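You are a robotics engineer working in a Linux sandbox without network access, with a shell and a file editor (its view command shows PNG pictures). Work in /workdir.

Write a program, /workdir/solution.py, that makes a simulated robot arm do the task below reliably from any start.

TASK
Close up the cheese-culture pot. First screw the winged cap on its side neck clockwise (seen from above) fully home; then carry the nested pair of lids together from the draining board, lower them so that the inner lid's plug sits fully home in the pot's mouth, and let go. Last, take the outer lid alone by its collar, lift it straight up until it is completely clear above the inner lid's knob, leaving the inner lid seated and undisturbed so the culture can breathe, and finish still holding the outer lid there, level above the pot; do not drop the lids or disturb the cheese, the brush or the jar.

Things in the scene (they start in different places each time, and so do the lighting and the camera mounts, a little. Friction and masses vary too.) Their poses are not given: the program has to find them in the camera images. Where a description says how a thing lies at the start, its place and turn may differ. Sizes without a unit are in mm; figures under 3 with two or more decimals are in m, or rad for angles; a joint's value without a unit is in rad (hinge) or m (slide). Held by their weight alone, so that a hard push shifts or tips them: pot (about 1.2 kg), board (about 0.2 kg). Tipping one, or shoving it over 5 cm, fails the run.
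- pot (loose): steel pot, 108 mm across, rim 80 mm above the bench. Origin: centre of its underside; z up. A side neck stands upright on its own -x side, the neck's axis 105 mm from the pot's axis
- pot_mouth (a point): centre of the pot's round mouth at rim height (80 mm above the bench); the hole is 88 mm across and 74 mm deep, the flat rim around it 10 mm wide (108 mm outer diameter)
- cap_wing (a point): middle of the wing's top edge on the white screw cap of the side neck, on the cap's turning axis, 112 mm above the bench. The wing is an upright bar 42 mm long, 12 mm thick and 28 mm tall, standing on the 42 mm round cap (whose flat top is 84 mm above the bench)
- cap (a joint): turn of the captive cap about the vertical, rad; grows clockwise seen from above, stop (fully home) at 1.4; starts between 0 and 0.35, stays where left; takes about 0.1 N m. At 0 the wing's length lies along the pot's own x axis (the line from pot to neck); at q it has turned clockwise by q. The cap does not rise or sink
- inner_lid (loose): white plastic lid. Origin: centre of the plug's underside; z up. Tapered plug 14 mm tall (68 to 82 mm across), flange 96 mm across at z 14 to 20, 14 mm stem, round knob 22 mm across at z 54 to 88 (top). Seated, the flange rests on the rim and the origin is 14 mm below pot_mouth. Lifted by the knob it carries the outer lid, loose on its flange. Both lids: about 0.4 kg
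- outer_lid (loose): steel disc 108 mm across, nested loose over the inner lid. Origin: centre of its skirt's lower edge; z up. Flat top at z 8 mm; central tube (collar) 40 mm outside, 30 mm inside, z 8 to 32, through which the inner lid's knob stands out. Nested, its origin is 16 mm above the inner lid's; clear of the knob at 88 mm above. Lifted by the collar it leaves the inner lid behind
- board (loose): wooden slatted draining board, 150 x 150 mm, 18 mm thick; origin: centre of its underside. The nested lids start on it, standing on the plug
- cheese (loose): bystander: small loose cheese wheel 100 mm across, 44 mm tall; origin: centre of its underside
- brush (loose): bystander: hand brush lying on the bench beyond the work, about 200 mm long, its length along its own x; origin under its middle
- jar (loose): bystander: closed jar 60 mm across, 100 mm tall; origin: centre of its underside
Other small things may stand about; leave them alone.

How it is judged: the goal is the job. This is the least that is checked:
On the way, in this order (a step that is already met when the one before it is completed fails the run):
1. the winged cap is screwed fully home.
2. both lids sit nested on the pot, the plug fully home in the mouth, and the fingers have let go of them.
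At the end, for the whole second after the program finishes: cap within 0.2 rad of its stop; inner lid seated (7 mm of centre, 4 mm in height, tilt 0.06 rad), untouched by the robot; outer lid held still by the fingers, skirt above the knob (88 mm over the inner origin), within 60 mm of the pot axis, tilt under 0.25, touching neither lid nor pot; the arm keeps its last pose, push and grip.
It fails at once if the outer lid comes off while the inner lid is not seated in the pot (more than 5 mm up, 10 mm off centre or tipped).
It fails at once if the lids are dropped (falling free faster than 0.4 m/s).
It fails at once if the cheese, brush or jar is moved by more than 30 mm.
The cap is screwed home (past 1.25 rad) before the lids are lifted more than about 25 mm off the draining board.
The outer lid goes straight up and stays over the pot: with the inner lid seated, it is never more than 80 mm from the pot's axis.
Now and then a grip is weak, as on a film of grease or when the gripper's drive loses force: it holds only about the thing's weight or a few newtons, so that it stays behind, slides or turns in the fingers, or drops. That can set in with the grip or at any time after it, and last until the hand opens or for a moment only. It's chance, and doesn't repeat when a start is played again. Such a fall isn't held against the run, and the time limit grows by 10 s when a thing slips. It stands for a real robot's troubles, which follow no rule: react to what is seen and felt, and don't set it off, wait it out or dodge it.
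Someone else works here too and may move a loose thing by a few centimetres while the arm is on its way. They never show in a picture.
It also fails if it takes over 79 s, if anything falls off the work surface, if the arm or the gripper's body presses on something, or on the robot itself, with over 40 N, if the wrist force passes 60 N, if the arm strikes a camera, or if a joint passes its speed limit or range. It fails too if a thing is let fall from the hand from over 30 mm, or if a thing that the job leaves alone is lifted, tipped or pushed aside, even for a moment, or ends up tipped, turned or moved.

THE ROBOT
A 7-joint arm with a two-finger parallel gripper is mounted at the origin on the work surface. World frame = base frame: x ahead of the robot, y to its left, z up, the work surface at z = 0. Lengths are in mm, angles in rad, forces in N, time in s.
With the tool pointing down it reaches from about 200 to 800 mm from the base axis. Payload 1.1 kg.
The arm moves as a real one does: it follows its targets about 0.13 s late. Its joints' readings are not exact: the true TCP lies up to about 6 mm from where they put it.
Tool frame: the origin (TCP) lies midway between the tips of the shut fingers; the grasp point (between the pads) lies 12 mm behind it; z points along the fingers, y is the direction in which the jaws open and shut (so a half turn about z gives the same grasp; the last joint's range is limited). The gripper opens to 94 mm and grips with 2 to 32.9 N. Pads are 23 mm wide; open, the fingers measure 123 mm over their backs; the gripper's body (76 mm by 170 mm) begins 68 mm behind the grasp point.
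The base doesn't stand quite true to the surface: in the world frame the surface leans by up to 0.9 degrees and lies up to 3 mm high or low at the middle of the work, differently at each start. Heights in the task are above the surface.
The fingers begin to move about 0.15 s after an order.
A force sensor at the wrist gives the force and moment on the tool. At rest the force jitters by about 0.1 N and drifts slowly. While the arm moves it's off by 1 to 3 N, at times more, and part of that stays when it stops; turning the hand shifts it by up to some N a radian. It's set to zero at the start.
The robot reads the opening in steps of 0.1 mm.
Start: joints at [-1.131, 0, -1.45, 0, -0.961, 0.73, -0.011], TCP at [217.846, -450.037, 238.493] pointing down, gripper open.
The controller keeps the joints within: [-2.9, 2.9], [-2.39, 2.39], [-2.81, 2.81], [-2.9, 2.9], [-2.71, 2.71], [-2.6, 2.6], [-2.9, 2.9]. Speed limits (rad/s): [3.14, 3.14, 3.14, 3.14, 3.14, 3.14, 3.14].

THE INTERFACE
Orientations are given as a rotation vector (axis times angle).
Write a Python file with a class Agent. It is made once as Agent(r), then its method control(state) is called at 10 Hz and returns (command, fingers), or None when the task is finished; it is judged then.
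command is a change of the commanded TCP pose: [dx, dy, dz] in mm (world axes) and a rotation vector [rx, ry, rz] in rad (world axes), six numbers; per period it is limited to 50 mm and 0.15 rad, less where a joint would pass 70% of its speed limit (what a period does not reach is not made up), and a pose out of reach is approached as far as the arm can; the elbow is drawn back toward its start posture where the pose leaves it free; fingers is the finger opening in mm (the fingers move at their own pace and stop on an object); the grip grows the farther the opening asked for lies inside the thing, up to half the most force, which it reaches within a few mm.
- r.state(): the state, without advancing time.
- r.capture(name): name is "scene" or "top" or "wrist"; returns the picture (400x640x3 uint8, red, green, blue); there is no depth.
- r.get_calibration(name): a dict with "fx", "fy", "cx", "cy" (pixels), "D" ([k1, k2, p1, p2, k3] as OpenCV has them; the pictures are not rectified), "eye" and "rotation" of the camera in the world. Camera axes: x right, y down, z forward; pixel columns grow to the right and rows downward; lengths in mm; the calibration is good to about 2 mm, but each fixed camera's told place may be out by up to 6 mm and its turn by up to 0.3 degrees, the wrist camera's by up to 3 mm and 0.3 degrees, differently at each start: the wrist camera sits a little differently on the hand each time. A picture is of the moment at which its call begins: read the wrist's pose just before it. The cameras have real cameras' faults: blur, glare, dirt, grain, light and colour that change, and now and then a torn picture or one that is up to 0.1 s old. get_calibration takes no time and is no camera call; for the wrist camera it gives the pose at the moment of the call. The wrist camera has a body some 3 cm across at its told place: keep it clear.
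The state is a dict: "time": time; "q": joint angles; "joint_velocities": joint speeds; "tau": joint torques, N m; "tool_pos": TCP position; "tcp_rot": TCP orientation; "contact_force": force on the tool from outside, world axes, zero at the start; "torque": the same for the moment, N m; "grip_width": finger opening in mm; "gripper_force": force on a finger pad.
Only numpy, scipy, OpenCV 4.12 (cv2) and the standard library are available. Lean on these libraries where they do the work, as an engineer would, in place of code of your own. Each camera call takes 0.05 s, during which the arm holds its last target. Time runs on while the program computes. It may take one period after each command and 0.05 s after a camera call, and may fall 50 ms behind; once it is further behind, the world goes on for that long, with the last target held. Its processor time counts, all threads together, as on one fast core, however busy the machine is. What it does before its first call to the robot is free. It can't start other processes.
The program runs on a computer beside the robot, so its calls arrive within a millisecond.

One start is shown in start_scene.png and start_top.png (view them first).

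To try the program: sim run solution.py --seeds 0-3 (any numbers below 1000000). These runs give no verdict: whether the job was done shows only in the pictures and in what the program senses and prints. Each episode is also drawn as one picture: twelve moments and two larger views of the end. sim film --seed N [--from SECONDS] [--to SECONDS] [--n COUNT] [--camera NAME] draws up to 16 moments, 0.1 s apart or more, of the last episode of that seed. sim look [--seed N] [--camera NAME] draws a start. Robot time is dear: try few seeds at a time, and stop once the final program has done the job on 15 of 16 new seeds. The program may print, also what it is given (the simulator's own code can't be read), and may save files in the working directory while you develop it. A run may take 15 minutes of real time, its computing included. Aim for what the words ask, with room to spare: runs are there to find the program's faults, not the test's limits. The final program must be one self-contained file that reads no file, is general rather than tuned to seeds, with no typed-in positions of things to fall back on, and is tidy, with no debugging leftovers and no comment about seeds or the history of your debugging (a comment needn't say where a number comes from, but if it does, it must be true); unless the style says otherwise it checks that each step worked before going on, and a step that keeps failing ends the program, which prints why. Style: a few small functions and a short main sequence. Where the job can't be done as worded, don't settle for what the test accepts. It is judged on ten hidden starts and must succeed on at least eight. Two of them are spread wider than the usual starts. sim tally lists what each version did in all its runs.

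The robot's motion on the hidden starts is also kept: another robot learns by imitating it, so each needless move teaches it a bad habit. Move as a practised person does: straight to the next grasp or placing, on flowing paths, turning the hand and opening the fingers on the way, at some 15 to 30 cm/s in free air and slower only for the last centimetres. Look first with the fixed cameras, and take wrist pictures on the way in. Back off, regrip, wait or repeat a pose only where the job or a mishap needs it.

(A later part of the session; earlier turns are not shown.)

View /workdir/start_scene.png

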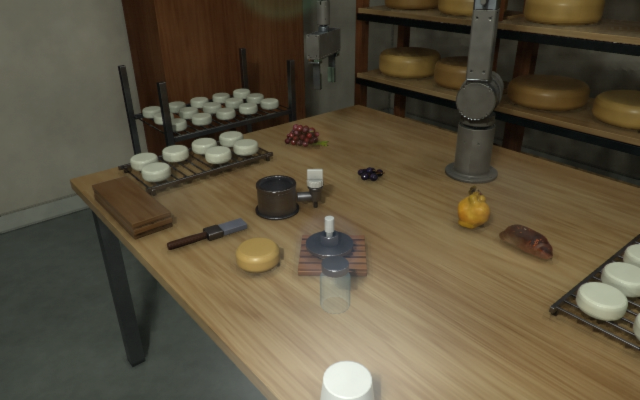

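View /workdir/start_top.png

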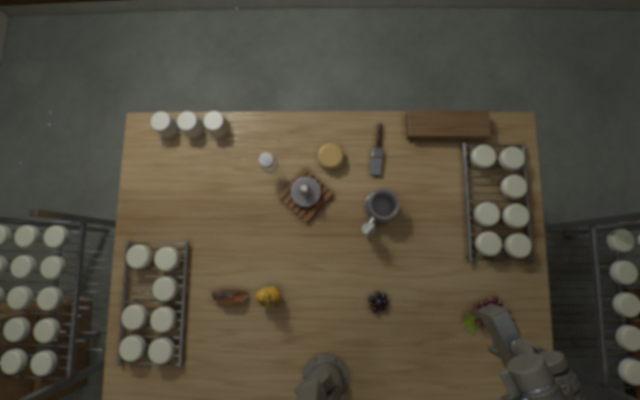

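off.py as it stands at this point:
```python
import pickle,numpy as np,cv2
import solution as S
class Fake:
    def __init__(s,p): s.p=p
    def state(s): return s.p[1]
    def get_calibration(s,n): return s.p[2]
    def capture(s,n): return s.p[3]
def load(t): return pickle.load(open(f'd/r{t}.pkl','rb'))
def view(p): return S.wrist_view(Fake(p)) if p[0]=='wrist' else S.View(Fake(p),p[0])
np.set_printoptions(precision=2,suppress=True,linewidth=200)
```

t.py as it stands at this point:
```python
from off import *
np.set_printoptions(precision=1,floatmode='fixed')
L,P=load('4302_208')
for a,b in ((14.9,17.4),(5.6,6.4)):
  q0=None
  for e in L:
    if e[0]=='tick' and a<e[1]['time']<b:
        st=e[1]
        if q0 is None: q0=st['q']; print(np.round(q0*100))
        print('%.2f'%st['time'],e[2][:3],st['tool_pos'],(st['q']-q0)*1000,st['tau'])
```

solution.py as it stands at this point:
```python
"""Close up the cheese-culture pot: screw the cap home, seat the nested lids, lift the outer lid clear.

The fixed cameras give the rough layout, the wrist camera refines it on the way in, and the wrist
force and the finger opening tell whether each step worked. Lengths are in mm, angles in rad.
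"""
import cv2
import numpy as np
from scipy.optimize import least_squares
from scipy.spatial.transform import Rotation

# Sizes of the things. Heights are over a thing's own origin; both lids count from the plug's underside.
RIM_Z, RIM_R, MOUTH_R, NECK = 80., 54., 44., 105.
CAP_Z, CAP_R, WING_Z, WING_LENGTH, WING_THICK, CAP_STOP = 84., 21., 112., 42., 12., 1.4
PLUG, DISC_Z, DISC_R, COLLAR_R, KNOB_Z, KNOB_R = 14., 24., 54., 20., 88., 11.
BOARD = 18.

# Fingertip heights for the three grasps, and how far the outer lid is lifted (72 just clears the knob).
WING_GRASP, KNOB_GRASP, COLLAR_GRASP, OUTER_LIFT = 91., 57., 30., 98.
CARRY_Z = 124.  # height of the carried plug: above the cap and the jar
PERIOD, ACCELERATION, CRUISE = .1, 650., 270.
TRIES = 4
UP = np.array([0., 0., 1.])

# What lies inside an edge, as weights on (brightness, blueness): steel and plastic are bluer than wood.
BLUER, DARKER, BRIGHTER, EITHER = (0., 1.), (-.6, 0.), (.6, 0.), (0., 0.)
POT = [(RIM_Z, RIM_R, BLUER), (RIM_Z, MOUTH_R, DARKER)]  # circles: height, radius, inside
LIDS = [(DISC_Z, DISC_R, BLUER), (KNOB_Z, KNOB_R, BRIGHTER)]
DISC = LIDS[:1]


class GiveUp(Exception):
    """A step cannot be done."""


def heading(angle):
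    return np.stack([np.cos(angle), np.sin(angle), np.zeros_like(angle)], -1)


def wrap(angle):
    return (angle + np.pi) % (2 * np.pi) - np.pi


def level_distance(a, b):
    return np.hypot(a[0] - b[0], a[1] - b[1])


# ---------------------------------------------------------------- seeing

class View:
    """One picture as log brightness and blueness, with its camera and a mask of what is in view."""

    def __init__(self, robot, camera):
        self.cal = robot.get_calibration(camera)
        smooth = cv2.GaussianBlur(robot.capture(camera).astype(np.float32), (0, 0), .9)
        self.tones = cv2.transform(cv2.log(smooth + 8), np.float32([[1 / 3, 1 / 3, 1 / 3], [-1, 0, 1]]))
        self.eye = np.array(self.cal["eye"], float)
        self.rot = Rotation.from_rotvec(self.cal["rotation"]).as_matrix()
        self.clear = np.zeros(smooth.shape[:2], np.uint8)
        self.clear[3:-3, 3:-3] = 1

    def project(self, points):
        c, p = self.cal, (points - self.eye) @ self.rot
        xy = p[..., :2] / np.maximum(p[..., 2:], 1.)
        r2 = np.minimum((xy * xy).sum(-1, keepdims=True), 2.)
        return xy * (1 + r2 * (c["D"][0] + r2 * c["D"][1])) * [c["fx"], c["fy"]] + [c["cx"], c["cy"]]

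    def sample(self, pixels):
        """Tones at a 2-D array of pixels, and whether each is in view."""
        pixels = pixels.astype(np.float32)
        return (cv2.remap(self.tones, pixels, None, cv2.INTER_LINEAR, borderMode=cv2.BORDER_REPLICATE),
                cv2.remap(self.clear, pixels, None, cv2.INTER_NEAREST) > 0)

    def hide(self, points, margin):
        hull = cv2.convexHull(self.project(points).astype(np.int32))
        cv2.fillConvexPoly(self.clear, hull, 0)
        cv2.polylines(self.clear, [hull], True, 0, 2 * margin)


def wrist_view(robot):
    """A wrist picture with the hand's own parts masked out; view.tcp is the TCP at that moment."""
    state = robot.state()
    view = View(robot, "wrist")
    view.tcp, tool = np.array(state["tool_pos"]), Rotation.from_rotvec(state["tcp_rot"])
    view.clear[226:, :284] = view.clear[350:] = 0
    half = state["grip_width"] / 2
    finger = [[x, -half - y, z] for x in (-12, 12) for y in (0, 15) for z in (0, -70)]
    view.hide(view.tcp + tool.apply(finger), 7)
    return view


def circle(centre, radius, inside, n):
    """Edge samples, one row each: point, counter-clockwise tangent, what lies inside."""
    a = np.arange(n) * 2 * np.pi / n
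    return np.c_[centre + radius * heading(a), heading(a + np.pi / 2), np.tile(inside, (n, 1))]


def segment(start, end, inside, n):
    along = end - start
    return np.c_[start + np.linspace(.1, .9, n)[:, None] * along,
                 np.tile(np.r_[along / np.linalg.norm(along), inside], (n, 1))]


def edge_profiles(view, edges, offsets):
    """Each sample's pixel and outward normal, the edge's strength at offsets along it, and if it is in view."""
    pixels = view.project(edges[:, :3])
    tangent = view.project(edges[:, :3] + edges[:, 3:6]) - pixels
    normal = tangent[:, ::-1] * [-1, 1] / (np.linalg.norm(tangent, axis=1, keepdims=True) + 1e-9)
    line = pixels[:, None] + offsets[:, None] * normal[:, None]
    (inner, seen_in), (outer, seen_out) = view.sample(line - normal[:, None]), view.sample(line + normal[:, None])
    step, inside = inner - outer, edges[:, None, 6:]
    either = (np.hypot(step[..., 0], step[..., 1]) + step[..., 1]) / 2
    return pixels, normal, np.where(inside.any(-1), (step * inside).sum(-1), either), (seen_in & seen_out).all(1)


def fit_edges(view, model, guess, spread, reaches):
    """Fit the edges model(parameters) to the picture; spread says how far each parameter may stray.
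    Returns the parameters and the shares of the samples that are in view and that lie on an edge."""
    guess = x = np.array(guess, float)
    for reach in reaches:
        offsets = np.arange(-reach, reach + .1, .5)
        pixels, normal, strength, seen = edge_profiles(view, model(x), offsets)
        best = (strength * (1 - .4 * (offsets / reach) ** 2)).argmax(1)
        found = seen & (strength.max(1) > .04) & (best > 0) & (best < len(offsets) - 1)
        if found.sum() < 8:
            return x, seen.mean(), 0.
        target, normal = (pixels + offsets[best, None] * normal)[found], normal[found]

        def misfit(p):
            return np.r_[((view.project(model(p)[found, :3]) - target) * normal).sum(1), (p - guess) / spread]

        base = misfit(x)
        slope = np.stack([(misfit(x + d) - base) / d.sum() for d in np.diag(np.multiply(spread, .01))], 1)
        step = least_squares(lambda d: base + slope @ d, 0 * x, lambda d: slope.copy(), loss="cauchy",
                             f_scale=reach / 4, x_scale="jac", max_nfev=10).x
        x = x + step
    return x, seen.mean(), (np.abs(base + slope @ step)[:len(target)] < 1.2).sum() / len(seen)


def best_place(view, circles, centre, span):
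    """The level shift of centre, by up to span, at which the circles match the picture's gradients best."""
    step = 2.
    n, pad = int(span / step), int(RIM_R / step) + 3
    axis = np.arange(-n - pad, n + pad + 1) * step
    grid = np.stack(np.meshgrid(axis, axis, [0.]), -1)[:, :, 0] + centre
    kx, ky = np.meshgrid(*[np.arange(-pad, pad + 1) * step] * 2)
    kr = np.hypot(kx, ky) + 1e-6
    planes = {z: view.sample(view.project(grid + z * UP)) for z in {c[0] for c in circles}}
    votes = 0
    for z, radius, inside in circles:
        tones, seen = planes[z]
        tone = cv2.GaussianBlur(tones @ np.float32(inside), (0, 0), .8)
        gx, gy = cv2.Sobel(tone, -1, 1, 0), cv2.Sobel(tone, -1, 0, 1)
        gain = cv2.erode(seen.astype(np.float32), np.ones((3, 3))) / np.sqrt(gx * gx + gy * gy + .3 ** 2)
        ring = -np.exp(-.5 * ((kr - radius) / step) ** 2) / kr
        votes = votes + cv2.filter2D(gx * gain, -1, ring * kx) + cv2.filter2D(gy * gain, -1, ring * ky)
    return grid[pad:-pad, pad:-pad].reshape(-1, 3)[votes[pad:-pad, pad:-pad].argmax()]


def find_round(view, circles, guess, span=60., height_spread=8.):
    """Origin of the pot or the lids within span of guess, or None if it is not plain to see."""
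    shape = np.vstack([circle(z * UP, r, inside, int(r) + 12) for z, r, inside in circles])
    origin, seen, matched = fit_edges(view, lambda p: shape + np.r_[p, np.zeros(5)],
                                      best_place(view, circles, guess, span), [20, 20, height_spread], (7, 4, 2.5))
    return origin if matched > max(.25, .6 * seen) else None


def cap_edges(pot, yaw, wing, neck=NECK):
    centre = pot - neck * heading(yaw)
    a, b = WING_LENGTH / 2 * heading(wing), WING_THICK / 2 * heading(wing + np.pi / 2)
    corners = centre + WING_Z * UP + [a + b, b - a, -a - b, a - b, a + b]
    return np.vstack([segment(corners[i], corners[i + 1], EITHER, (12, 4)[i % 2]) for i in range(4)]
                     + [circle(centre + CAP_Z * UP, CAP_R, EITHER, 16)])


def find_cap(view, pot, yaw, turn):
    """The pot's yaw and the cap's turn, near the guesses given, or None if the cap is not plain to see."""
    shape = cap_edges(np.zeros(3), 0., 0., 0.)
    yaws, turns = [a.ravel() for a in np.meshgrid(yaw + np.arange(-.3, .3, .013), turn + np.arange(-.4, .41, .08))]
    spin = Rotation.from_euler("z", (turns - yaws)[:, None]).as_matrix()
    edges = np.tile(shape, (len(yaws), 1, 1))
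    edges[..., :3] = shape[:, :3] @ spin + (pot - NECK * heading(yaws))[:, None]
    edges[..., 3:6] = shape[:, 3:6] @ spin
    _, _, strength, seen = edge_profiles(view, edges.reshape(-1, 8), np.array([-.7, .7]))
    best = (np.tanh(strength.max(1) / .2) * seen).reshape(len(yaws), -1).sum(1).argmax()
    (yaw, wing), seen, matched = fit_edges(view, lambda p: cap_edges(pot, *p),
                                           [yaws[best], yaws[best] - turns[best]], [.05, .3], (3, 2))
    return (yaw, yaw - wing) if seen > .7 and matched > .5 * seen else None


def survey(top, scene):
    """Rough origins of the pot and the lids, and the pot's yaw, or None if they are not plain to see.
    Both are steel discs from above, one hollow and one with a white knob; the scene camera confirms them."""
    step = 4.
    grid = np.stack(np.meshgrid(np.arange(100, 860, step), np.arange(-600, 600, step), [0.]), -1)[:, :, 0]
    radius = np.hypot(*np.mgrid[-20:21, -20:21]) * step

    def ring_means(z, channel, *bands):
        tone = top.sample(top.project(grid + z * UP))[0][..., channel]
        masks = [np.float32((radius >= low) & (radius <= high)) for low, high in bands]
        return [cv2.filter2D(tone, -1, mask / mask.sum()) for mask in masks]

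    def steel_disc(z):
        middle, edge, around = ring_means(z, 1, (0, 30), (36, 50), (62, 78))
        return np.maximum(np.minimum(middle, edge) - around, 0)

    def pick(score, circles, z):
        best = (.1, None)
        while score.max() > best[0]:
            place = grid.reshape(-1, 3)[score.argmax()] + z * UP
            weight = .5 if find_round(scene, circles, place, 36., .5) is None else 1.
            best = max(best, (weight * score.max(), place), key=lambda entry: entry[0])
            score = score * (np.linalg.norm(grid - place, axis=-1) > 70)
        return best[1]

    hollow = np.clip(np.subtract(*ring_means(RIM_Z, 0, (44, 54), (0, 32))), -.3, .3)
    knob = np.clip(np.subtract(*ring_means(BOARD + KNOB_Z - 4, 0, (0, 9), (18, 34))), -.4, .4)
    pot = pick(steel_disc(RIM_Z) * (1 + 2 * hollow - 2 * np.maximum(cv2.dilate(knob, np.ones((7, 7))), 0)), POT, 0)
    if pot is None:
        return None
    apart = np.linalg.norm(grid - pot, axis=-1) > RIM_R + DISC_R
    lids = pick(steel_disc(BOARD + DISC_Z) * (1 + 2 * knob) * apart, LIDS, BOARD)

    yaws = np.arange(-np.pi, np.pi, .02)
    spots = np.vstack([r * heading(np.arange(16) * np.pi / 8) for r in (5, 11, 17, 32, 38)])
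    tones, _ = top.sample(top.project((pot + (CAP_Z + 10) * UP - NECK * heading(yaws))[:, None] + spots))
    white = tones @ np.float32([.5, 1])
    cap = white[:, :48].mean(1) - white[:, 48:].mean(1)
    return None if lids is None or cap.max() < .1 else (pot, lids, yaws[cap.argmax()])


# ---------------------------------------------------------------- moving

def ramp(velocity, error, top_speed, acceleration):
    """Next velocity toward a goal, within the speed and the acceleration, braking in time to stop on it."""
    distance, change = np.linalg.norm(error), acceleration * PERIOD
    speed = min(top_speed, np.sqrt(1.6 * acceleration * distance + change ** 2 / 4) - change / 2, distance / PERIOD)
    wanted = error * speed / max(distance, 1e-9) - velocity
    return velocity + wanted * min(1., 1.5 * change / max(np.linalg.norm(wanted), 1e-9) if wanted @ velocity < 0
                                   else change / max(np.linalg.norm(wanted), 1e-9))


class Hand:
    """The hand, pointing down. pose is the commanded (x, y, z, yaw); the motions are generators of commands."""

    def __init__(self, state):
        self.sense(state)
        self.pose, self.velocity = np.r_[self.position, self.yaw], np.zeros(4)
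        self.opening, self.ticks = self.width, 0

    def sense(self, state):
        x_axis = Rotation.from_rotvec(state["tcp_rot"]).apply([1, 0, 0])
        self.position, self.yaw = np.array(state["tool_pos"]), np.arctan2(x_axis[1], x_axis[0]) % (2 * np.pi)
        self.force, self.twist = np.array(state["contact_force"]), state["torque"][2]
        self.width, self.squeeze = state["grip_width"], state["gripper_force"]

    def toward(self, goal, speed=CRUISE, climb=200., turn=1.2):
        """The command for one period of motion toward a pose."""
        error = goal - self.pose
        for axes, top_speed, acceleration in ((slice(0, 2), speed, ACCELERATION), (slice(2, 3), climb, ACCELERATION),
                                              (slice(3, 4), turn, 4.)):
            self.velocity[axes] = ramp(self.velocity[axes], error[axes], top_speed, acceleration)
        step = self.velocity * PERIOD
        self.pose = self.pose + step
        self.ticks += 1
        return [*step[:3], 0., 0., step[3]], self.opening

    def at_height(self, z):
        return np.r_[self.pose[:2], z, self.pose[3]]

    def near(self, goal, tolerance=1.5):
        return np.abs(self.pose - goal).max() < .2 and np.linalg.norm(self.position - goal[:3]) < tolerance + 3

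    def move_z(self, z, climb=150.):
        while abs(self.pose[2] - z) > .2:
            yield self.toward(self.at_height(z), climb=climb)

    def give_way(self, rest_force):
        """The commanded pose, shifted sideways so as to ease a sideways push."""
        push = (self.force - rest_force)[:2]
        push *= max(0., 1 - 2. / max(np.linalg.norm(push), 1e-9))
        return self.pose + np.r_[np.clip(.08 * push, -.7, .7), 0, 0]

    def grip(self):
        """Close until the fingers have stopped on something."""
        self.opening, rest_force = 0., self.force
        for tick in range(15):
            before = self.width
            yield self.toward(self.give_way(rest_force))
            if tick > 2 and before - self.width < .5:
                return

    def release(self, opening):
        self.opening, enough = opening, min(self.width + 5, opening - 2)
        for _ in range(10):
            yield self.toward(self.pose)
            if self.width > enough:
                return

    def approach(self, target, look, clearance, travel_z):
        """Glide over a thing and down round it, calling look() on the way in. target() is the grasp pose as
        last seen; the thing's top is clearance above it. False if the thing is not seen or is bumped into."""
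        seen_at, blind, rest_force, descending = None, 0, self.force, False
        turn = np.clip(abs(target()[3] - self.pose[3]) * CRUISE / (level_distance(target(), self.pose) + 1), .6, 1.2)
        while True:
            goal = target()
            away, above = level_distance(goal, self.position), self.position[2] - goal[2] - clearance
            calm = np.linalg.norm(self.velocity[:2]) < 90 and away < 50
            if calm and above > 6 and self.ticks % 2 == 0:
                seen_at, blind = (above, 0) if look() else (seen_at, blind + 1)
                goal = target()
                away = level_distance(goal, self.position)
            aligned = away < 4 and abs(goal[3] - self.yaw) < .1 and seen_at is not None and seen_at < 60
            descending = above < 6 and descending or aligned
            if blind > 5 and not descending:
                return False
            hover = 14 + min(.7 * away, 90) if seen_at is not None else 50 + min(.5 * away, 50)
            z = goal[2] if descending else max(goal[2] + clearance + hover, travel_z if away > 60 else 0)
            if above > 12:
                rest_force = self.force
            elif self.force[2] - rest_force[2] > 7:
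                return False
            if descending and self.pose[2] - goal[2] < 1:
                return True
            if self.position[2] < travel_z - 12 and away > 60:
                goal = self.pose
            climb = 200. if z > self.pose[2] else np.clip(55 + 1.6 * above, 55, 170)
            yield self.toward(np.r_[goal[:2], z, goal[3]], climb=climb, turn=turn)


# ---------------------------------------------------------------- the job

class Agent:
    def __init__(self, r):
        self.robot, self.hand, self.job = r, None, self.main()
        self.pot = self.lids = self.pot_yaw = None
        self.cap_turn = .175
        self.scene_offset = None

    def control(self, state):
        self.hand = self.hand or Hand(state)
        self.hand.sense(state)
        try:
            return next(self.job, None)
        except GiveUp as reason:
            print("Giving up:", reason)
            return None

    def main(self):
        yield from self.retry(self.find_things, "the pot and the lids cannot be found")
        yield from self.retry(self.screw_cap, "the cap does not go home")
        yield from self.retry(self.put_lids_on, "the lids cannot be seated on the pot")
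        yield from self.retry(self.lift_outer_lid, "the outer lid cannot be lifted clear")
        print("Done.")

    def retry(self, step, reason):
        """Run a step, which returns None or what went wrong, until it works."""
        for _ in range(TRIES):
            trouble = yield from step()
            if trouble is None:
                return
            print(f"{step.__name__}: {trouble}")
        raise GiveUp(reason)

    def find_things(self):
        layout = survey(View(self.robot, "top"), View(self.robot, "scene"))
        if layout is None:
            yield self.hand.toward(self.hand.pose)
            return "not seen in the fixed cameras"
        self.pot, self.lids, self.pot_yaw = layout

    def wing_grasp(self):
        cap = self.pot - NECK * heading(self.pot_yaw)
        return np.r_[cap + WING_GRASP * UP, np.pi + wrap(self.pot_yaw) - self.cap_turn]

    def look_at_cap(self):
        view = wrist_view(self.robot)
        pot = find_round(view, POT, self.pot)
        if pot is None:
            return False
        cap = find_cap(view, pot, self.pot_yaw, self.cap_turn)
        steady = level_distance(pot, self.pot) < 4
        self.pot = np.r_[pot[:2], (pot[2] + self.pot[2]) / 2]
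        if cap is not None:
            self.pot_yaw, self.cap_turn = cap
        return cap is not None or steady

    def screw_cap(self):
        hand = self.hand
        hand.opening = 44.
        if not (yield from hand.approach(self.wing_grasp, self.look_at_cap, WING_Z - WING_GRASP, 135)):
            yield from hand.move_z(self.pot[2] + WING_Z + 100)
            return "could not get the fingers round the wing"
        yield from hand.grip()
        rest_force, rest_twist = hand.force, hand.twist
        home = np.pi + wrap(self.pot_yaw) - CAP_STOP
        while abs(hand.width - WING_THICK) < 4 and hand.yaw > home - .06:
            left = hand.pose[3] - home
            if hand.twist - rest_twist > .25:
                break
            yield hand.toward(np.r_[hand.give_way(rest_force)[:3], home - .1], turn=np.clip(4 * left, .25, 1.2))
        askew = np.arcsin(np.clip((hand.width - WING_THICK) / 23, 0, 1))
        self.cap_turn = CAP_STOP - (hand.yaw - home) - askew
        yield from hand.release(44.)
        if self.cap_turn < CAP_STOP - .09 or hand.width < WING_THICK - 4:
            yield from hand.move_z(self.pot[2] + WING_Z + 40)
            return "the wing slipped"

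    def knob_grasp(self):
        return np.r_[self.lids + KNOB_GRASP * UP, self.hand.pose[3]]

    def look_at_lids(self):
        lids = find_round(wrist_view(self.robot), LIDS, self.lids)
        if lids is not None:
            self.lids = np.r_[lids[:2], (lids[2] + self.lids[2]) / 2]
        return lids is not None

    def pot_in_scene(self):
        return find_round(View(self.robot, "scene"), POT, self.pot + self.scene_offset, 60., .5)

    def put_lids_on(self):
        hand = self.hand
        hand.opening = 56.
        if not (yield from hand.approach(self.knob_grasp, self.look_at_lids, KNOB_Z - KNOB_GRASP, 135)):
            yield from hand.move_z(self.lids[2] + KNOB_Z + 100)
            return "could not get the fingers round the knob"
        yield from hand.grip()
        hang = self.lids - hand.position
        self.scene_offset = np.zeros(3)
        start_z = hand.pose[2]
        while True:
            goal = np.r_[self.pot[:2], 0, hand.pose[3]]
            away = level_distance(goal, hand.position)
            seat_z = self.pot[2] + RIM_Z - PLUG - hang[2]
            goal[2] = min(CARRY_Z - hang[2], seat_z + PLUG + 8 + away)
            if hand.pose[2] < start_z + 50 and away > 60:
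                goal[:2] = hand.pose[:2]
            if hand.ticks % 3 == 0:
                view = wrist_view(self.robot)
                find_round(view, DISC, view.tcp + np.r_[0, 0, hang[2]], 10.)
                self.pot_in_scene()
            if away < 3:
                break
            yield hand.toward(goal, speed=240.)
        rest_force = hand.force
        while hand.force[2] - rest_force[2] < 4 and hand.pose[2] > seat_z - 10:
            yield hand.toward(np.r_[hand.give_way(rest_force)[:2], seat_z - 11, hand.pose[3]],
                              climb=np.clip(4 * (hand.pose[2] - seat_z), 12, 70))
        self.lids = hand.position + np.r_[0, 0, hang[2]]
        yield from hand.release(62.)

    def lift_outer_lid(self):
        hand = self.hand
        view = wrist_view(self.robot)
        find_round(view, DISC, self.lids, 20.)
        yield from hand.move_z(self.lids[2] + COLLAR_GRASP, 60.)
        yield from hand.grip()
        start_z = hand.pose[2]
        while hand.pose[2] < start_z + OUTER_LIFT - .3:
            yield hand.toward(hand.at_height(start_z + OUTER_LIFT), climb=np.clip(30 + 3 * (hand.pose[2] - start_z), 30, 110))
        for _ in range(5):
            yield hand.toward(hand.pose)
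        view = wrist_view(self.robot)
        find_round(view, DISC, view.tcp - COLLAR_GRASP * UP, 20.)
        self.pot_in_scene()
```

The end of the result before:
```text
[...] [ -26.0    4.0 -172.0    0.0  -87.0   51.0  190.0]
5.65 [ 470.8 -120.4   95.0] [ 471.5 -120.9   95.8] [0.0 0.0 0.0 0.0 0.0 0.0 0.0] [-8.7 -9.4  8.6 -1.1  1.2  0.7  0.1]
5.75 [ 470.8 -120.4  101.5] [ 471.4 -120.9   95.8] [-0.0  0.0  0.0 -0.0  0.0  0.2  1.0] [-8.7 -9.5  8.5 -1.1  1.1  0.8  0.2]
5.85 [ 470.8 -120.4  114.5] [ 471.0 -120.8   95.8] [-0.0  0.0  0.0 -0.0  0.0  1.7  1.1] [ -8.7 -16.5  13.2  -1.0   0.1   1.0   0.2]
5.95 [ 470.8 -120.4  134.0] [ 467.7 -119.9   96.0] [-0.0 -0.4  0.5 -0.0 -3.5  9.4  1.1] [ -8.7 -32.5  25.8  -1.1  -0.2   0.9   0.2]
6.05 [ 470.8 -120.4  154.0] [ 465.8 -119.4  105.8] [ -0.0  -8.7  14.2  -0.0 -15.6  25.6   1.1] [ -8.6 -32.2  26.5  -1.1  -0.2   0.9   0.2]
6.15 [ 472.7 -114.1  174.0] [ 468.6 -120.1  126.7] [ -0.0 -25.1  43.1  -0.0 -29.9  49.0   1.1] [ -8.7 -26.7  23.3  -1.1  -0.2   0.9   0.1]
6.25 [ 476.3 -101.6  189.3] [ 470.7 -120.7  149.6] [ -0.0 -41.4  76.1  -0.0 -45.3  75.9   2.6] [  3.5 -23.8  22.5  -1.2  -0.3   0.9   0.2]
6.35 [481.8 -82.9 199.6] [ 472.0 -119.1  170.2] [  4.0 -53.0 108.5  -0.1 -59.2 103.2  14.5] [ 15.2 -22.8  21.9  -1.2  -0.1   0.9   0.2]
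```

```bash
cd /workdir; cat solution.py > ex.py; cat >> ex.py <<'E'
class Agent(Agent):
    def main(s):
        h=s.hand; np.set_printoptions(precision=1,suppress=True,linewidth=250,floatmode='fixed')
        for xy in ((450,100),(660,-200)):
            g=np.r_[xy,190,2.0]
            while np.abs(h.pose-g).max()>.01: yield h.toward(g)
            rad=np.array(xy)/np.hypot(*xy)
            for name,steps,ff in (('slow15',[1.5]*14,[0]*14),('kick6+10',[6]+[1]*13,[0]*14),('3,3,3 wait',[3,3,0,0,0,1,1.5,2,2,2,2,2,2,2],[0]*14),
                                  ('slow20ff',[2]*14,[0,.5,.5,.5,0,0,0,-.4,-.4,-.4,-.3,0,0,0]),('slow8',[.8]*22,[0]*22)):
                yield from h.move_z(150,60)
                for _ in range(6): yield h.toward(h.pose)
                p0=h.position.copy(); out=[]
                for dz,f in zip(steps,ff):
                    d=np.r_[rad*f,dz]; h.pose[:3]+=d; yield [*d,0,0,0],60
                    e=h.position-p0; out.append((e[2],e[:2]@rad))
                print(xy,name);print(np.array(out).T)
                yield from h.move_z(180,60)
E
sim run ex.py --seeds 1-1
```

```bash
cd /workdir; cat > t.py <<'E'
from off import *
L,P=load('4302_208'); L2,P2=load('4278_9')
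ims=[P[i][3] for i in (8,24,26,28,30,31)]+[P2[i][3] for i in (5,21,23)]
cv2.imwrite('d/o.png',np.vstack([np.hstack(ims[i:i+3]) for i in (0,3,6)])[...,::-1])
E
python3 t.py
```

View /workdir/d/o.png

```text
seed 1: ran (35.8 s)
  peaks (forces smoothed over 0.04 s; joint_speed as a share of its limit): {'wrist_N': 0.88, 'joint_speed': 0.23}
  printed:
    (450, 100) slow15
    [[ 0.0 -0.0  0.0  0.0  1.4  3.6  6.0  8.7 11.0 12.9 14.6 16.1 17.7 19.2]
     [ 0.0  0.0 -0.4 -1.3 -1.2 -0.9 -0.6 -0.3 -0.1 -0.1 -0.1 -0.1 -0.1 -0.1]]
    (450, 100) kick6+10
    [[-0.0 -0.0  0.9  3.1  4.9  7.0  9.2 10.9 12.2 13.4 14.4 15.5 16.5 17.5]
     [ 0.0 -1.1 -1.6 -1.3 -0.9 -0.7 -0.4 -0.2 -0.2 -0.2 -0.2 -0.2 -0.2 -0.2]]
    (450, 100) 3,3,3 wait
    [[-0.0  0.0 -0.0  1.0  2.4  3.2  4.2  6.4  9.1 11.6 13.8 15.8 17.9 19.9]
     [ 0.0 -0.1 -1.5 -1.4 -1.0 -0.7 -0.7 -0.6 -0.3 -0.2 -0.1 -0.2 -0.2 -0.2]]
    (450, 100) slow20ff
    [[-0.0 -0.0 -0.0  1.5  5.0  7.7  9.7 11.4 12.7 15.2 18.2 20.9 23.2 25.3]
     [ 0.0  0.0 -1.0 -0.9  0.8  1.1  1.1  1.0  0.6  0.2  0.0 -0.1 -0.2 -0.2]]
    (450, 100) slow8
    [[-0.0 -0.0 -0.0 -0.0 -0.0 -0.0  0.7  2.3  3.6  4.6  6.3  7.8  8.9  9.8 10.7 11.5 12.4 13.2 14.0 14.8 15.6 16.4]
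     [ 0.0  0.0  0.0 -0.2 -0.9 -1.4 -1.4 -1.0 -0.7 -0.7 -0.5 -0.3 -0.2 -0.2 -0.2 -0.2 -0.2 -0.2 -0.2 -0.2 -0.2 -0.2]]
    (660, -200) slow15
    [[-0.0  0.0  0.0  0.0  1.2  3.7  5.7  7.1  8.8 11.6 14.1 16.0 17.7 19.2]
     [ 0.0  0.0 -0.4 -1.3 -1.3 -0.2  0.1 -0.2 -0.3 -0.1  0.0  0.0 -0.0 -0.0]]
    (660, -200) kick6+10
    [[-0.0 -0.0  1.0  3.5  5.3  6.5  7.6  8.6 10.7 12.8 14.3 15.5 16.5 17.6]
     [ 0.0 -1.1 -1.5 -0.4 -0.0 -0.2 -0.3 -0.4 -0.3 -0.1 -0.0 -0.1 -0.1 -0.1]]
    (660, -200) 3,3,3 wait
    [[-0.0 -0.0 -0.0  1.4  2.8  3.7  4.6  5.8  7.4  9.2 12.3 15.3 17.8 19.9]
     [ 0.0 -0.1 -1.5 -1.0 -0.2  0.2 -0.2 -0.2 -0.3 -0.4 -0.2 -0.0 -0.0 -0.0]]
    (660, -200) slow20ff
    [[-0.0 -0.0 -0.0  2.4  5.7  8.5 10.5 12.1 13.1 13.8 14.9 18.1 21.9 24.8]
     [ 0.0  0.0 -1.1 -0.6  0.9  1.9  2.1  1.7  1.1  0.4 -0.2 -0.4 -0.1 -0.0]]
    (660, -200) slow8
    [[-0.1 -0.0 -0.0 -0.0 -0.0 -0.0  1.5  3.1  4.1  4.9  5.6  6.3  6.9  8.0  9.9 11.4 12.4 13.2 14.0 14.9 15.7 16.5]
     [-0.0  0.0  0.0 -0.1 -0.8 -1.3 -0.6  0.1 -0.1 -0.2 -0.2 -0.3 -0.3 -0.4 -0.2 -0.0 -0.1 -0.1 -0.1 -0.1 -0.1 -0.1]]
seed 1 drawn, picture: /workdir/pics/film_15_1.png
1 run
```

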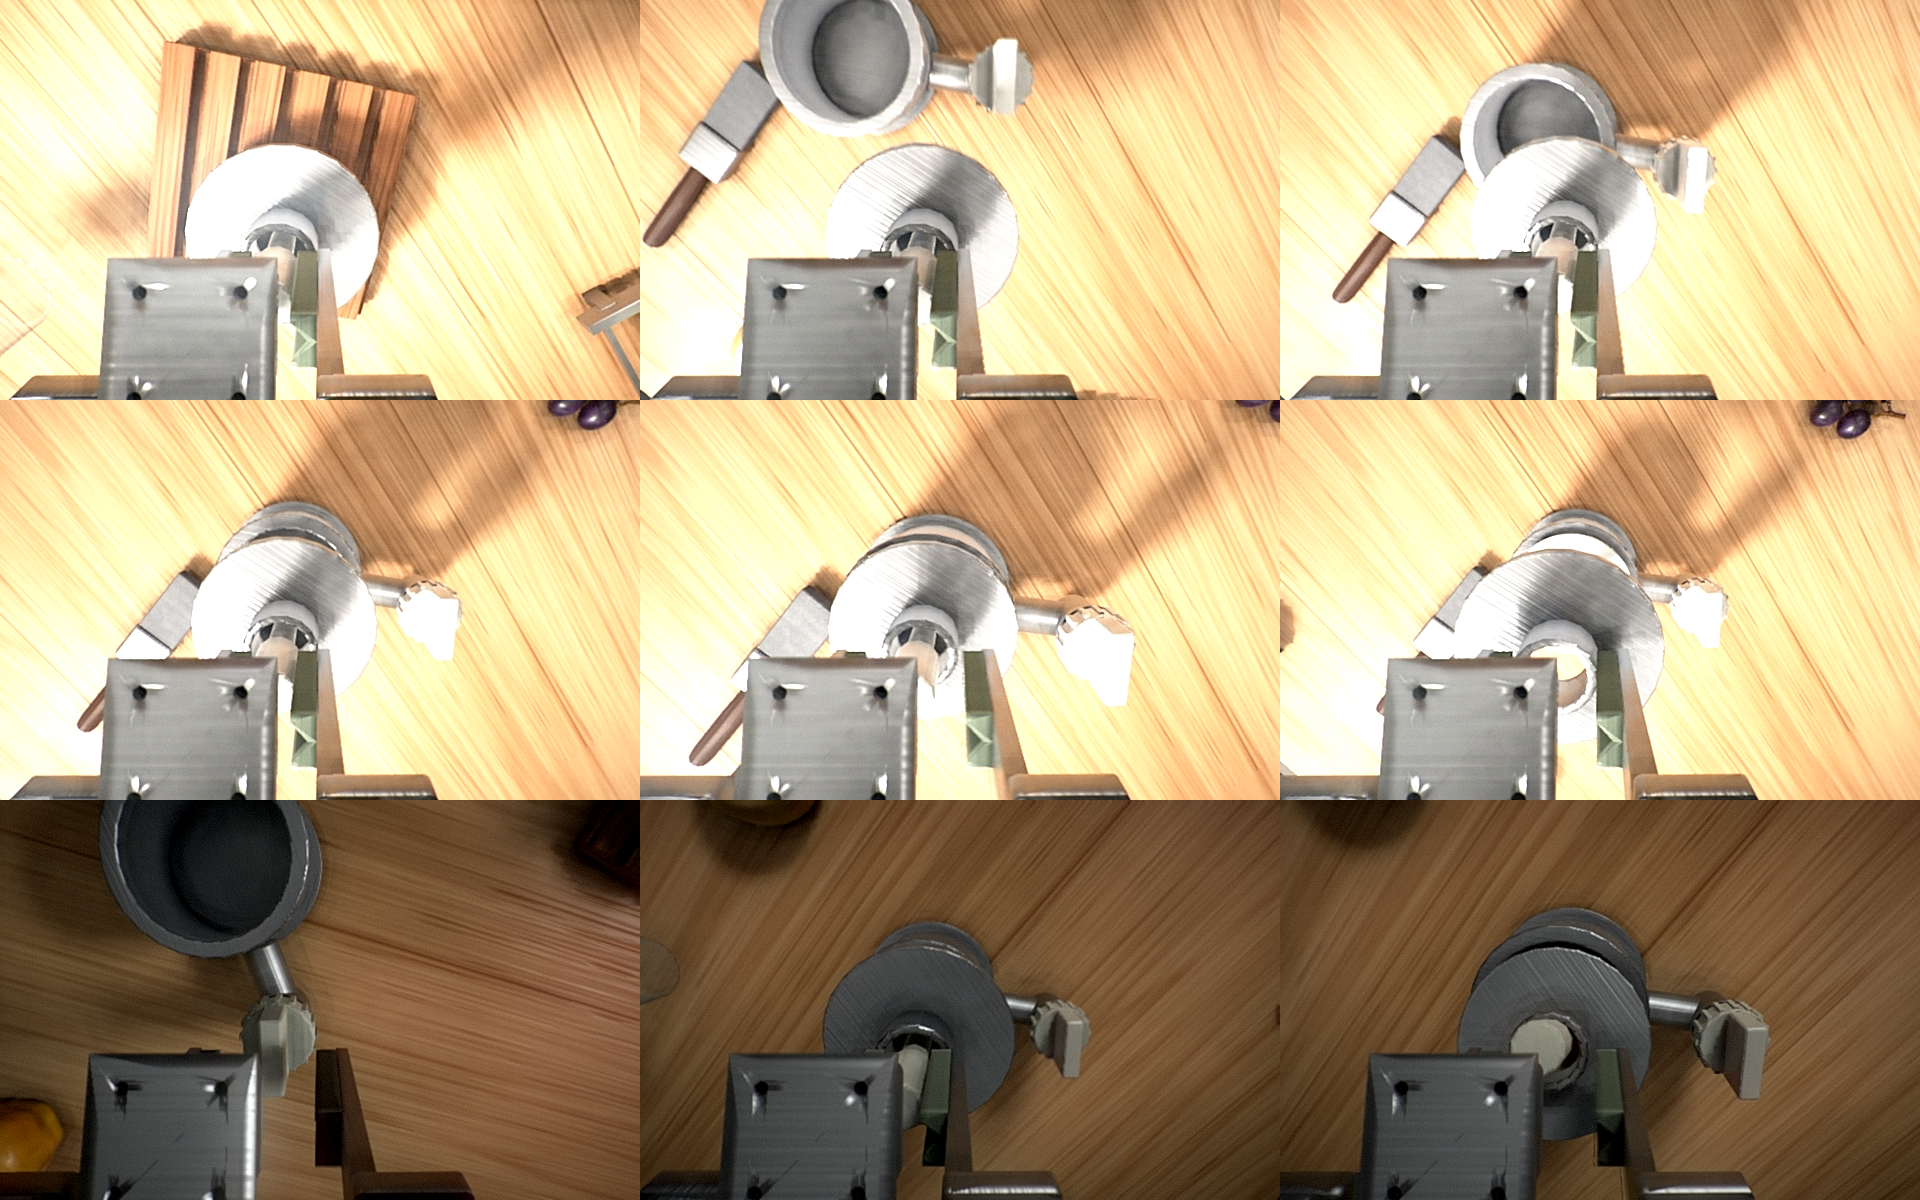

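```bash
cd /workdir; python3 - <<'E'
s=open('solution.py').read()
s=s.replace("DISC = LIDS[:1]\n","")
s=s.replace("PLUG, DISC_Z, DISC_R, COLLAR_R, KNOB_Z, KNOB_R = 14., 24., 54., 20., 88., 11.","PLUG, FLANGE_Z, FLANGE_R, KNOB_Z, KNOB_R = 14., 20., 48., 88., 11.\nDISC_Z, DISC_R, COLLAR_R = 24., 54., 20.")
s=s.replace('''def cap_edges(''','''def find_disc(view, guess):
    """Origin of the lids that are under the fingers, at guess or lower down, from the outer lid's edge."""
    shape = circle(DISC_Z * UP, DISC_R, EITHER, 90)
    places = guess + np.arange(-36, 8, 1.5)[:, None] * UP
    edges = shape + np.c_[places, np.zeros((len(places), 5))][:, None]
    _, _, strength, seen = edge_profiles(view, edges.reshape(-1, 8), np.arange(-3, 3.1, 1.5))
    best = (np.tanh(strength.max(1) / .25) * seen).reshape(len(places), -1).sum(1).argmax()
    origin, seen, matched = fit_edges(view, lambda p: shape + np.r_[p, np.zeros(5)], places[best], [4, 4, 6], (6, 4, 2.5))
    return origin if matched > .65 * seen else None


def cap_edges(''')
a=s.index("# ---------------------------------------------------------------- moving")
s=s[:a]+'''# ---------------------------------------------------------------- moving

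def ramp(velocity, error, top_speed, acceleration):
    """Next velocity toward a goal, within the speed and the acceleration, braking in time to stop on it."""
    distance, change = np.linalg.norm(error), acceleration * PERIOD
    speed = min(top_speed, np.sqrt(1.6 * acceleration * distance + change ** 2 / 4) - change / 2, distance / PERIOD)
    wanted = error * speed / max(distance, 1e-9) - velocity
    allowed = 1.5 * change if wanted @ velocity < 0 else change
    return velocity + wanted * min(1., allowed / max(np.linalg.norm(wanted), 1e-9))


class Hand:
    """The hand, pointing down. pose is the commanded (x, y, z, yaw); its motions are generators of commands."""

    def __init__(self, state):
        self.forces = []
        self.sense(state)
        self.pose, self.velocity = np.r_[self.position, self.yaw], np.zeros(4)
        self.opening, self.ticks = self.width, 0

    def sense(self, state):
        x_axis = Rotation.from_rotvec(state["tcp_rot"]).apply([1, 0, 0])
        self.position, self.yaw = np.array(state["tool_pos"]), np.arctan2(x_axis[1], x_axis[0]) % (2 * np.pi)
        self.force, self.twist = np.array(state["contact_force"]), state["torque"][2]
        self.width, self.squeeze = state["grip_width"], state["gripper_force"]
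        self.forces = self.forces[-4:] + [self.force]

    def steady_force(self):
        return np.median(self.forces, axis=0)

    def holds(self, size):
        return abs(self.width - size) < 3.5

    def toward(self, goal, speed=CRUISE, climb=200., turn=1.2):
        """The command for one period of motion toward a pose."""
        error = goal - self.pose
        for axes, top_speed, acceleration in ((slice(0, 2), speed, ACCELERATION), (slice(2, 3), climb, ACCELERATION),
                                              (slice(3, 4), turn, 4.)):
            self.velocity[axes] = ramp(self.velocity[axes], error[axes], top_speed, acceleration)
        step = self.velocity * PERIOD
        self.pose = self.pose + step
        self.ticks += 1
        return [*step[:3], 0., 0., step[3]], self.opening

    def at_height(self, z):
        return np.r_[self.pose[:2], z, self.pose[3]]

    def give_way(self, rest_force):
        """The commanded pose, shifted sideways so as to ease a sideways push."""
        push = (self.force - rest_force)[:2]
        push *= max(0., 1 - 2. / max(np.linalg.norm(push), 1e-9))
        return self.pose + np.r_[np.clip(.15 * push, -1, 1), 0, 0]

    def rise(self, z):
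        goal = self.at_height(max(z, self.pose[2]))
        while np.abs(goal - self.pose).max() > .2:
            yield self.toward(goal, climb=150.)

    def lower(self, z, stop_force):
        """Go down to z, slowly at the end. False if something pushes back with stop_force first."""
        rest_force = self.steady_force()
        while self.pose[2] > z + .2:
            if self.force[2] - rest_force[2] > stop_force:
                yield self.toward(self.at_height(self.position[2]))
                return False
            yield self.toward(self.at_height(z), climb=np.clip(3 * (self.pose[2] - z), 45, 130))
        return True

    def grip(self, size):
        """Close on a thing of this size, and no further than a full grip needs. True if it is held firmly."""
        self.opening, rest_force = size - 9, self.steady_force()
        for tick in range(15):
            before = self.width
            yield self.toward(self.give_way(rest_force))
            if tick > 2 and before - self.width < .5:
                break
        return self.holds(size) and self.squeeze > FIRM

    def release(self, opening):
        self.opening, enough = opening, min(self.width + 8, opening - 2)
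        for _ in range(10):
            yield self.toward(self.pose)
            if self.width > enough:
                return

    def approach(self, target, look, clearance, travel_z):
        """Glide over a thing and down round it, calling look(span) on the way in. target() is the grasp pose as
        last seen; the thing's top is clearance above it. False if the thing is not seen or is bumped into."""
        seen_at, blind, rest_force, descending = None, 0, self.force, False
        turn = np.clip(abs(target()[3] - self.pose[3]) * CRUISE / (level_distance(target(), self.pose) + 1), .4, 1.2)
        for _ in range(150):
            above = self.position[2] - target()[2] - clearance
            calm = np.linalg.norm(self.velocity[:2]) < 90 and level_distance(target(), self.position) < 50
            if calm and above > 6 and self.ticks % 2 == 0:
                seen_at, blind = (above, 0) if look(60. + 15 * blind) else (seen_at, blind + 1)
            goal = target()
            away = level_distance(goal, self.position)
            aligned = away < 4 and abs(goal[3] - self.yaw) < .1 and seen_at is not None and seen_at < 60
            descending = aligned or descending and above < 6 and away < 9
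            if above > 12:
                rest_force = self.steady_force()
            if blind > 5 or descending and self.force[2] - rest_force[2] > 7:
                return False
            if descending and self.pose[2] - goal[2] < 1:
                return True
            hover = 50 + min(.5 * away, 40) if seen_at is None or blind > 1 else 16 + min(.7 * away, 74)
            z = goal[2] if descending else max(goal[2] + clearance + hover, travel_z if away > 60 else 0)
            if not descending and self.pose[2] < (travel_z if away > 60 else goal[2] + clearance + 6):
                goal = self.pose
            climb = 200. if z > self.pose[2] else np.clip(55 + 1.6 * above, 55, 170)
            yield self.toward(np.r_[goal[:2], z, goal[3]], climb=climb, turn=turn)
        return False


# ---------------------------------------------------------------- the job

class Agent:
    def __init__(self, r):
        self.robot, self.hand, self.job = r, None, self.main()
        self.pot = self.lids = self.pot_yaw = None  # as last seen
        self.cap_turn = .175  # the middle of its range at the start, until seen
        self.scene_offset = np.zeros(3)  # where the scene camera sees a thing, less where the wrist camera does
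        self.sighting_yaw = 0.  # the hand's yaw when the wrist camera placed the pot
        self.held = None  # the carried lids' origin as the wrist camera sees it, less the TCP
        self.weight = 4.  # of both lids, N, until felt

    def control(self, state):
        self.hand = self.hand or Hand(state)
        self.hand.sense(state)
        try:
            return next(self.job, None)
        except GiveUp as reason:
            print("Giving up:", reason)
            return None

    def main(self):
        yield from self.retry(self.find_things, "the pot and the lids cannot be found")
        yield from self.retry(self.reach_wing, "the fingers cannot be put round the wing")
        yield from self.retry(self.screw_cap, "the cap does not go home")
        yield from self.retry(self.put_lids_on, "the lids cannot be seated on the pot")
        yield from self.retry(self.lift_outer_lid, "the outer lid cannot be lifted clear")
        print("Done.")

    @staticmethod
    def retry(step, reason):
        """Run a step, which returns None or what went wrong, until it works."""
        for _ in range(TRIES):
            trouble = yield from step()
            if trouble is None:
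                return
            print(f"{step.__name__}: {trouble}")
        raise GiveUp(reason)

    def find_things(self):
        layout = survey(View(self.robot, "top"), View(self.robot, "scene"))
        if layout is None:
            yield self.hand.toward(self.hand.pose)
            return "not seen in the fixed cameras"
        self.pot, self.lids, self.pot_yaw = layout

    def pot_in_scene(self):
        """The pot's origin by the scene camera, or None. Lids in the hand are masked out."""
        view = View(self.robot, "scene")
        if self.held is not None:
            origin = self.hand.position + self.held + self.scene_offset
            view.hide(np.vstack([circle(origin + z * UP, r, EITHER, 16)[:, :3]
                                 for z, r in ((0, 36), (PLUG, DISC_R), (DISC_Z, DISC_R), (150, 30))]), 3)
        pot = find_round(view, POT, self.pot + self.scene_offset, 50., .01)
        return None if pot is None else pot - self.scene_offset

    # The cap

    def wing_grasp(self):
        cap = self.pot - NECK * heading(self.pot_yaw)
        return np.r_[cap + WING_GRASP * UP, np.pi + wrap(self.pot_yaw) - self.cap_turn]

    def look_at_cap(self, span):
        view = wrist_view(self.robot)
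        pot = find_round(view, POT, self.pot, span)
        if pot is None:
            return False
        cap = find_cap(view, pot, self.pot_yaw, self.cap_turn)
        unmoved = level_distance(pot, self.pot) < 4
        self.pot, self.sighting_yaw = np.r_[pot[:2], (pot[2] + self.pot[2]) / 2], self.hand.yaw
        if cap is not None:
            self.pot_yaw, self.cap_turn = cap
        return cap is not None or unmoved

    def reach_wing(self):
        self.hand.opening = 46.
        if not (yield from self.hand.approach(self.wing_grasp, self.look_at_cap, WING_Z - WING_GRASP, TRAVEL_Z)):
            yield from self.hand.rise(self.pot[2] + WING_Z + 110)
            return "the wing was not seen, or was bumped into"
        for _ in range(TRIES):
            pot = self.pot_in_scene()
            if pot is not None:
                self.scene_offset += pot - self.pot
                return None

    def screw_cap(self):
        """Turn until the wing stands at the stop's angle to the pot. The pot swings round under little more
        than the cap's own torque, so the stop is not leant on, and the pot's yaw is checked afterwards."""
        hand = self.hand
        axis = self.wing_grasp()[:3]
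        yield from hand.grip(WING_THICK)
        rest_force, rest_twist = hand.force, hand.twist
        for _ in range(3):
            home = np.pi + wrap(self.pot_yaw) - CAP_STOP
            for _ in range(60):
                if hand.yaw < home or not hand.holds(WING_THICK) or hand.twist - rest_twist > .35:
                    break
                yield hand.toward(np.r_[hand.give_way(rest_force)[:3], home - .015],
                                  turn=np.clip(6 * (hand.pose[3] - home), .4, 1.3))
            pot = self.pot_in_scene()
            if pot is not None and level_distance(pot, self.pot) > 2:
                self.pot, self.pot_yaw = pot, np.arctan2(pot[1] - axis[1], pot[0] - axis[0])
            askew = np.arcsin(np.clip((hand.width - WING_THICK) / PAD_WIDTH, 0, 1))
            self.cap_turn = np.pi + wrap(self.pot_yaw) - hand.yaw - askew
            at_home = hand.holds(WING_THICK) and self.cap_turn > CAP_STOP - .04
            if at_home or askew > .02:
                break
        yield from hand.release(46.)
        if not at_home:
            while abs(hand.pose[3] - self.wing_grasp()[3]) > .01:
                yield hand.toward(np.r_[hand.pose[:3], self.wing_grasp()[3]])
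            return "the wing turned in the fingers"

    # Both lids

    def knob_grasp(self):
        return np.r_[self.lids + KNOB_GRASP * UP, self.hand.pose[3]]

    def look_at_lids(self, span):
        lids = find_round(wrist_view(self.robot), LIDS, self.lids, span)
        if lids is not None:
            self.lids = np.r_[lids[:2], (2 * lids[2] + self.lids[2]) / 3]
        return lids is not None

    def look_at_held(self, expected):
        """Origin of the lids in the hand, less the TCP, or None."""
        view = wrist_view(self.robot)
        origin = find_disc(view, view.tcp + expected)
        return None if origin is None else origin - view.tcp

    def seat(self):
        """The hand's pose with the carried lids seated. The held lids show the wrist camera's own offset,
        which turns with the hand and is taken out of the pot's place."""
        offset = Rotation.from_euler("z", self.sighting_yaw - self.hand.yaw).apply(self.held)
        return np.r_[self.pot[:2] - offset[:2], self.pot[2] + RIM_Z - PLUG - self.held[2], self.hand.pose[3]]

    def put_lids_on(self):
        hand, self.held = self.hand, None
        hand.opening = 58.
        if not (yield from hand.approach(self.knob_grasp, self.look_at_lids, KNOB_Z - KNOB_GRASP, TRAVEL_Z)):
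            yield from hand.rise(self.lids[2] + KNOB_Z + 110)
            return "the knob was not seen, or was bumped into"
        if not (yield from hand.grip(2 * KNOB_R)):
            yield from hand.release(58.)
            if not (yield from hand.grip(2 * KNOB_R)):
                yield from hand.release(58.)
                return "no firm grip on the knob"
        self.held = (self.lids[2] - hand.position[2]) * UP
        for _ in range(TRIES):
            trouble = yield from self.carry_lids()
            if trouble is None and (yield from self.lower_lids()):
                return (yield from self.let_go_of_lids())
            if trouble is not None or not hand.holds(2 * KNOB_R):
                return trouble or self.note_fall()
            print("put_lids_on: the plug met the rim")
        raise GiveUp("the plug does not go into the pot's mouth")

    def carry_lids(self):
        """Lift the lids and bring them to just above the pot, watching them and the pot on the way."""
        hand = self.hand
        start, hang, rest_force = hand.pose.copy(), self.held[2], hand.steady_force()
        pot_checked, last_look = False, hand.ticks
        for _ in range(150):
            seat = self.seat()
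            away, lift = level_distance(seat, hand.position), hand.position[2] - start[2]
            if not hand.holds(2 * KNOB_R):
                return self.note_fall()
            if away > 110 and lift > 10 and hand.ticks - last_look >= 5:
                held, last_look = self.look_at_held(self.held), hand.ticks
                self.held = self.held if held is None else held
                self.weight = np.clip(rest_force[2] - hand.steady_force()[2], 3, 5)
            if level_distance(start, hand.pose) < 10 and away > 110 and (hang - self.held[2] > 6 or hand.squeeze < FIRM):
                yield from hand.lower(start[2] + hang - self.held[2], 2 * self.weight)
                yield from hand.release(58.)
                return "the knob slid in the fingers"
            over_pot = away < 4 and hand.position[2] > seat[2] + PLUG + 4
            if away < 70 and not pot_checked or over_pot:
                pot, pot_checked = self.pot_in_scene(), True
                if pot is not None and level_distance(pot, self.pot) > 4:
                    self.pot = pot
                elif over_pot:
                    return None
            z = min(CARRY_Z + self.pot[2] - self.held[2], seat[2] + PLUG + 10 + .7 * away)
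            clear = hand.pose[2] > min(z - 2, max(start[2] + 55, z - .4 * away)) or level_distance(start, hand.pose) > 1
            yield hand.toward(np.r_[(seat if clear else hand.pose)[:2], z, seat[3]],
                              climb=np.clip(40 + 6 * lift, 40, 200) if z > hand.pose[2] else 120.)
        raise GiveUp("the pot cannot be reached")

    def lower_lids(self):
        """Lower the plug until the pot bears the lids, letting its taper steer the hand. True if fully home."""
        hand = self.hand
        rest_force, stuck = hand.steady_force(), 0
        while hand.holds(2 * KNOB_R):
            push, seat_z = hand.force - rest_force, self.seat()[2]
            gap, sideways = hand.position[2] - seat_z, np.linalg.norm(push[:2])
            if gap < -8:
                return False
            if push[2] > 3.2 and gap < 3.5:
                return True
            if push[2] > 3.2 and (sideways < 1.5 or stuck > 12):
                held = self.look_at_held(self.held)
                self.held = self.held if held is None or self.held[2] - held[2] < 3 else np.r_[self.held[:2], held[2]]
                return hand.position[2] - self.seat()[2] < 3.5
            if push[2] > 1.5 and sideways > 1.5 and gap >= 3.5:
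                stuck += 1
                yield hand.toward(np.r_[hand.pose[:2] + 1.2 * push[:2] / sideways, hand.position[2] - 2, hand.pose[3]])
            else:
                yield hand.toward(hand.at_height(seat_z - 14), climb=np.clip(3.5 * (hand.pose[2] - seat_z), 13, 60))
        return False

    def let_go_of_lids(self):
        hand = self.hand
        self.lids = np.r_[hand.position[:2], hand.position[2] + self.held[2]]
        expected = self.lids + self.held * [1, 1, 0]
        yield from hand.release(64.)
        self.held = None
        for _ in range(3):
            lids = find_disc(wrist_view(self.robot), expected)
            if lids is not None and level_distance(lids, expected) < 4 and abs(lids[2] - expected[2]) < 6:
                return None
        return "the lids do not sit level in the pot"

    def note_fall(self):
        """The lids have left the fingers: reckon where they are now."""
        hand = self.hand
        place = hand.position[:2] - .1 * hand.velocity[:2]
        if level_distance(place, self.lids) > 15:
            height = RIM_Z - PLUG if level_distance(place, self.pot) < RIM_R else BOARD / 2
            self.lids = np.r_[place, self.pot[2] + height]
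        return "the lids slipped out of the fingers"

    # The outer lid

    def lift_outer_lid(self):
        hand = self.hand
        hand.opening, grasp_z = 64., self.lids[2] + COLLAR_GRASP
        if not (yield from hand.lower(grasp_z, 7.)):
            yield from hand.rise(hand.position[2] + 4)
        rest_force = hand.steady_force()
        if not (yield from hand.grip(2 * COLLAR_R)):
            yield from hand.release(64.)
            return "no firm grip on the collar"
        trouble = yield from self.draw_off(rest_force)
        if trouble is not None:
            if hand.holds(2 * COLLAR_R):
                yield from hand.lower(grasp_z, 6.)
            yield from hand.release(64.)
        return trouble

    def draw_off(self, rest_force):
        """Lift the gripped collar straight up. The start is slow: the joints break loose one after another and
        swing the hand aside, and the collar has only 4 mm of room as it meets the knob."""
        hand = self.hand
        start_z, heavy = hand.position[2], 0
        hang = (self.lids[2] - start_z) * UP
        top, looks = hand.at_height(hand.pose[2] + OUTER_LIFT), [14., OUTER_LIFT - 2]
        for _ in range(80):
            lift = hand.position[2] - start_z
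            heavy = heavy + 1 if rest_force[2] - hand.force[2] > .85 * self.weight else 0
            if not hand.holds(2 * COLLAR_R) or hand.squeeze < FIRM:
                return "the grip on the collar gave way"
            if heavy >= 2:
                return "the inner lid came along"
            if lift > looks[0]:
                held, _ = self.look_at_held(hang), looks.pop(0)
                if held is not None and hang[2] - held[2] > 8:
                    return "the collar slid in the fingers"
            if not looks:
                return None if self.inner_lid_seated() else "the inner lid is not seen in the pot"
            yield hand.toward(top, climb=np.clip(15 + 7 * (lift - 6), 15, 120))
        return "the hand does not reach its height"

    def inner_lid_seated(self):
        """Whether the scene camera shows the inner lid's white flange on the pot's rim."""
        flange = [(FLANGE_Z, FLANGE_R, BRIGHTER)]
        return any(find_round(View(self.robot, "scene"), flange, self.lids + self.scene_offset, 12., .01) is not None
                   for _ in range(3))
'''
s=s.replace('''CARRY_Z = 124.  # height of the carried plug: above the cap and the jar
''','''TRAVEL_Z, CARRY_Z = 135., 122.  # least heights of the fingertips and the carried plug: over the cap and the jar
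PAD_WIDTH, FIRM = 23., 10.  # a firm grip presses each pad with more than this, N
''')
open('solution.py','w').write(s)
E
cat solution.py devtail.py > dev.py; sim run dev.py --seeds 0-3
```

```text
seed 0: ran (18.95 s)
  peaks (forces smoothed over 0.04 s; joint_speed as a share of its limit): {'wrist_N': 4.75, 'joint_speed': 0.42}
  printed:
    Done.
    log 4302_208
seed 1: ran (18.5 s)
  peaks (forces smoothed over 0.04 s; joint_speed as a share of its limit): {'wrist_N': 7.39, 'joint_speed': 0.42}
  printed:
    Done.
    log 4278_9
seed 2: ran (19.15 s)
  peaks (forces smoothed over 0.04 s; joint_speed as a share of its limit): {'wrist_N': 6.18, 'joint_speed': 0.42}; upsets: ['pot was moved 19 mm at 2.4 s']
  printed:
    Done.
    log 4205_39
seed 3: ran (21.6 s)
  peaks (forces smoothed over 0.04 s; joint_speed as a share of its limit): {'wrist_N': 28.24, 'joint_speed': 0.41}; upsets: ['pot was moved 25 mm at 2.1 s']
  printed:
    reach_wing: the wing was not seen, or was bumped into
    Done.
    log 4183_52
seed 0 drawn, picture: /workdir/pics/film_19_0.png
seed 1 drawn, picture: /workdir/pics/film_19_1.png
seed 2 drawn, picture: /workdir/pics/film_19_2.png
seed 3 drawn, picture: /workdir/pics/film_19_3.png
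4 run
```

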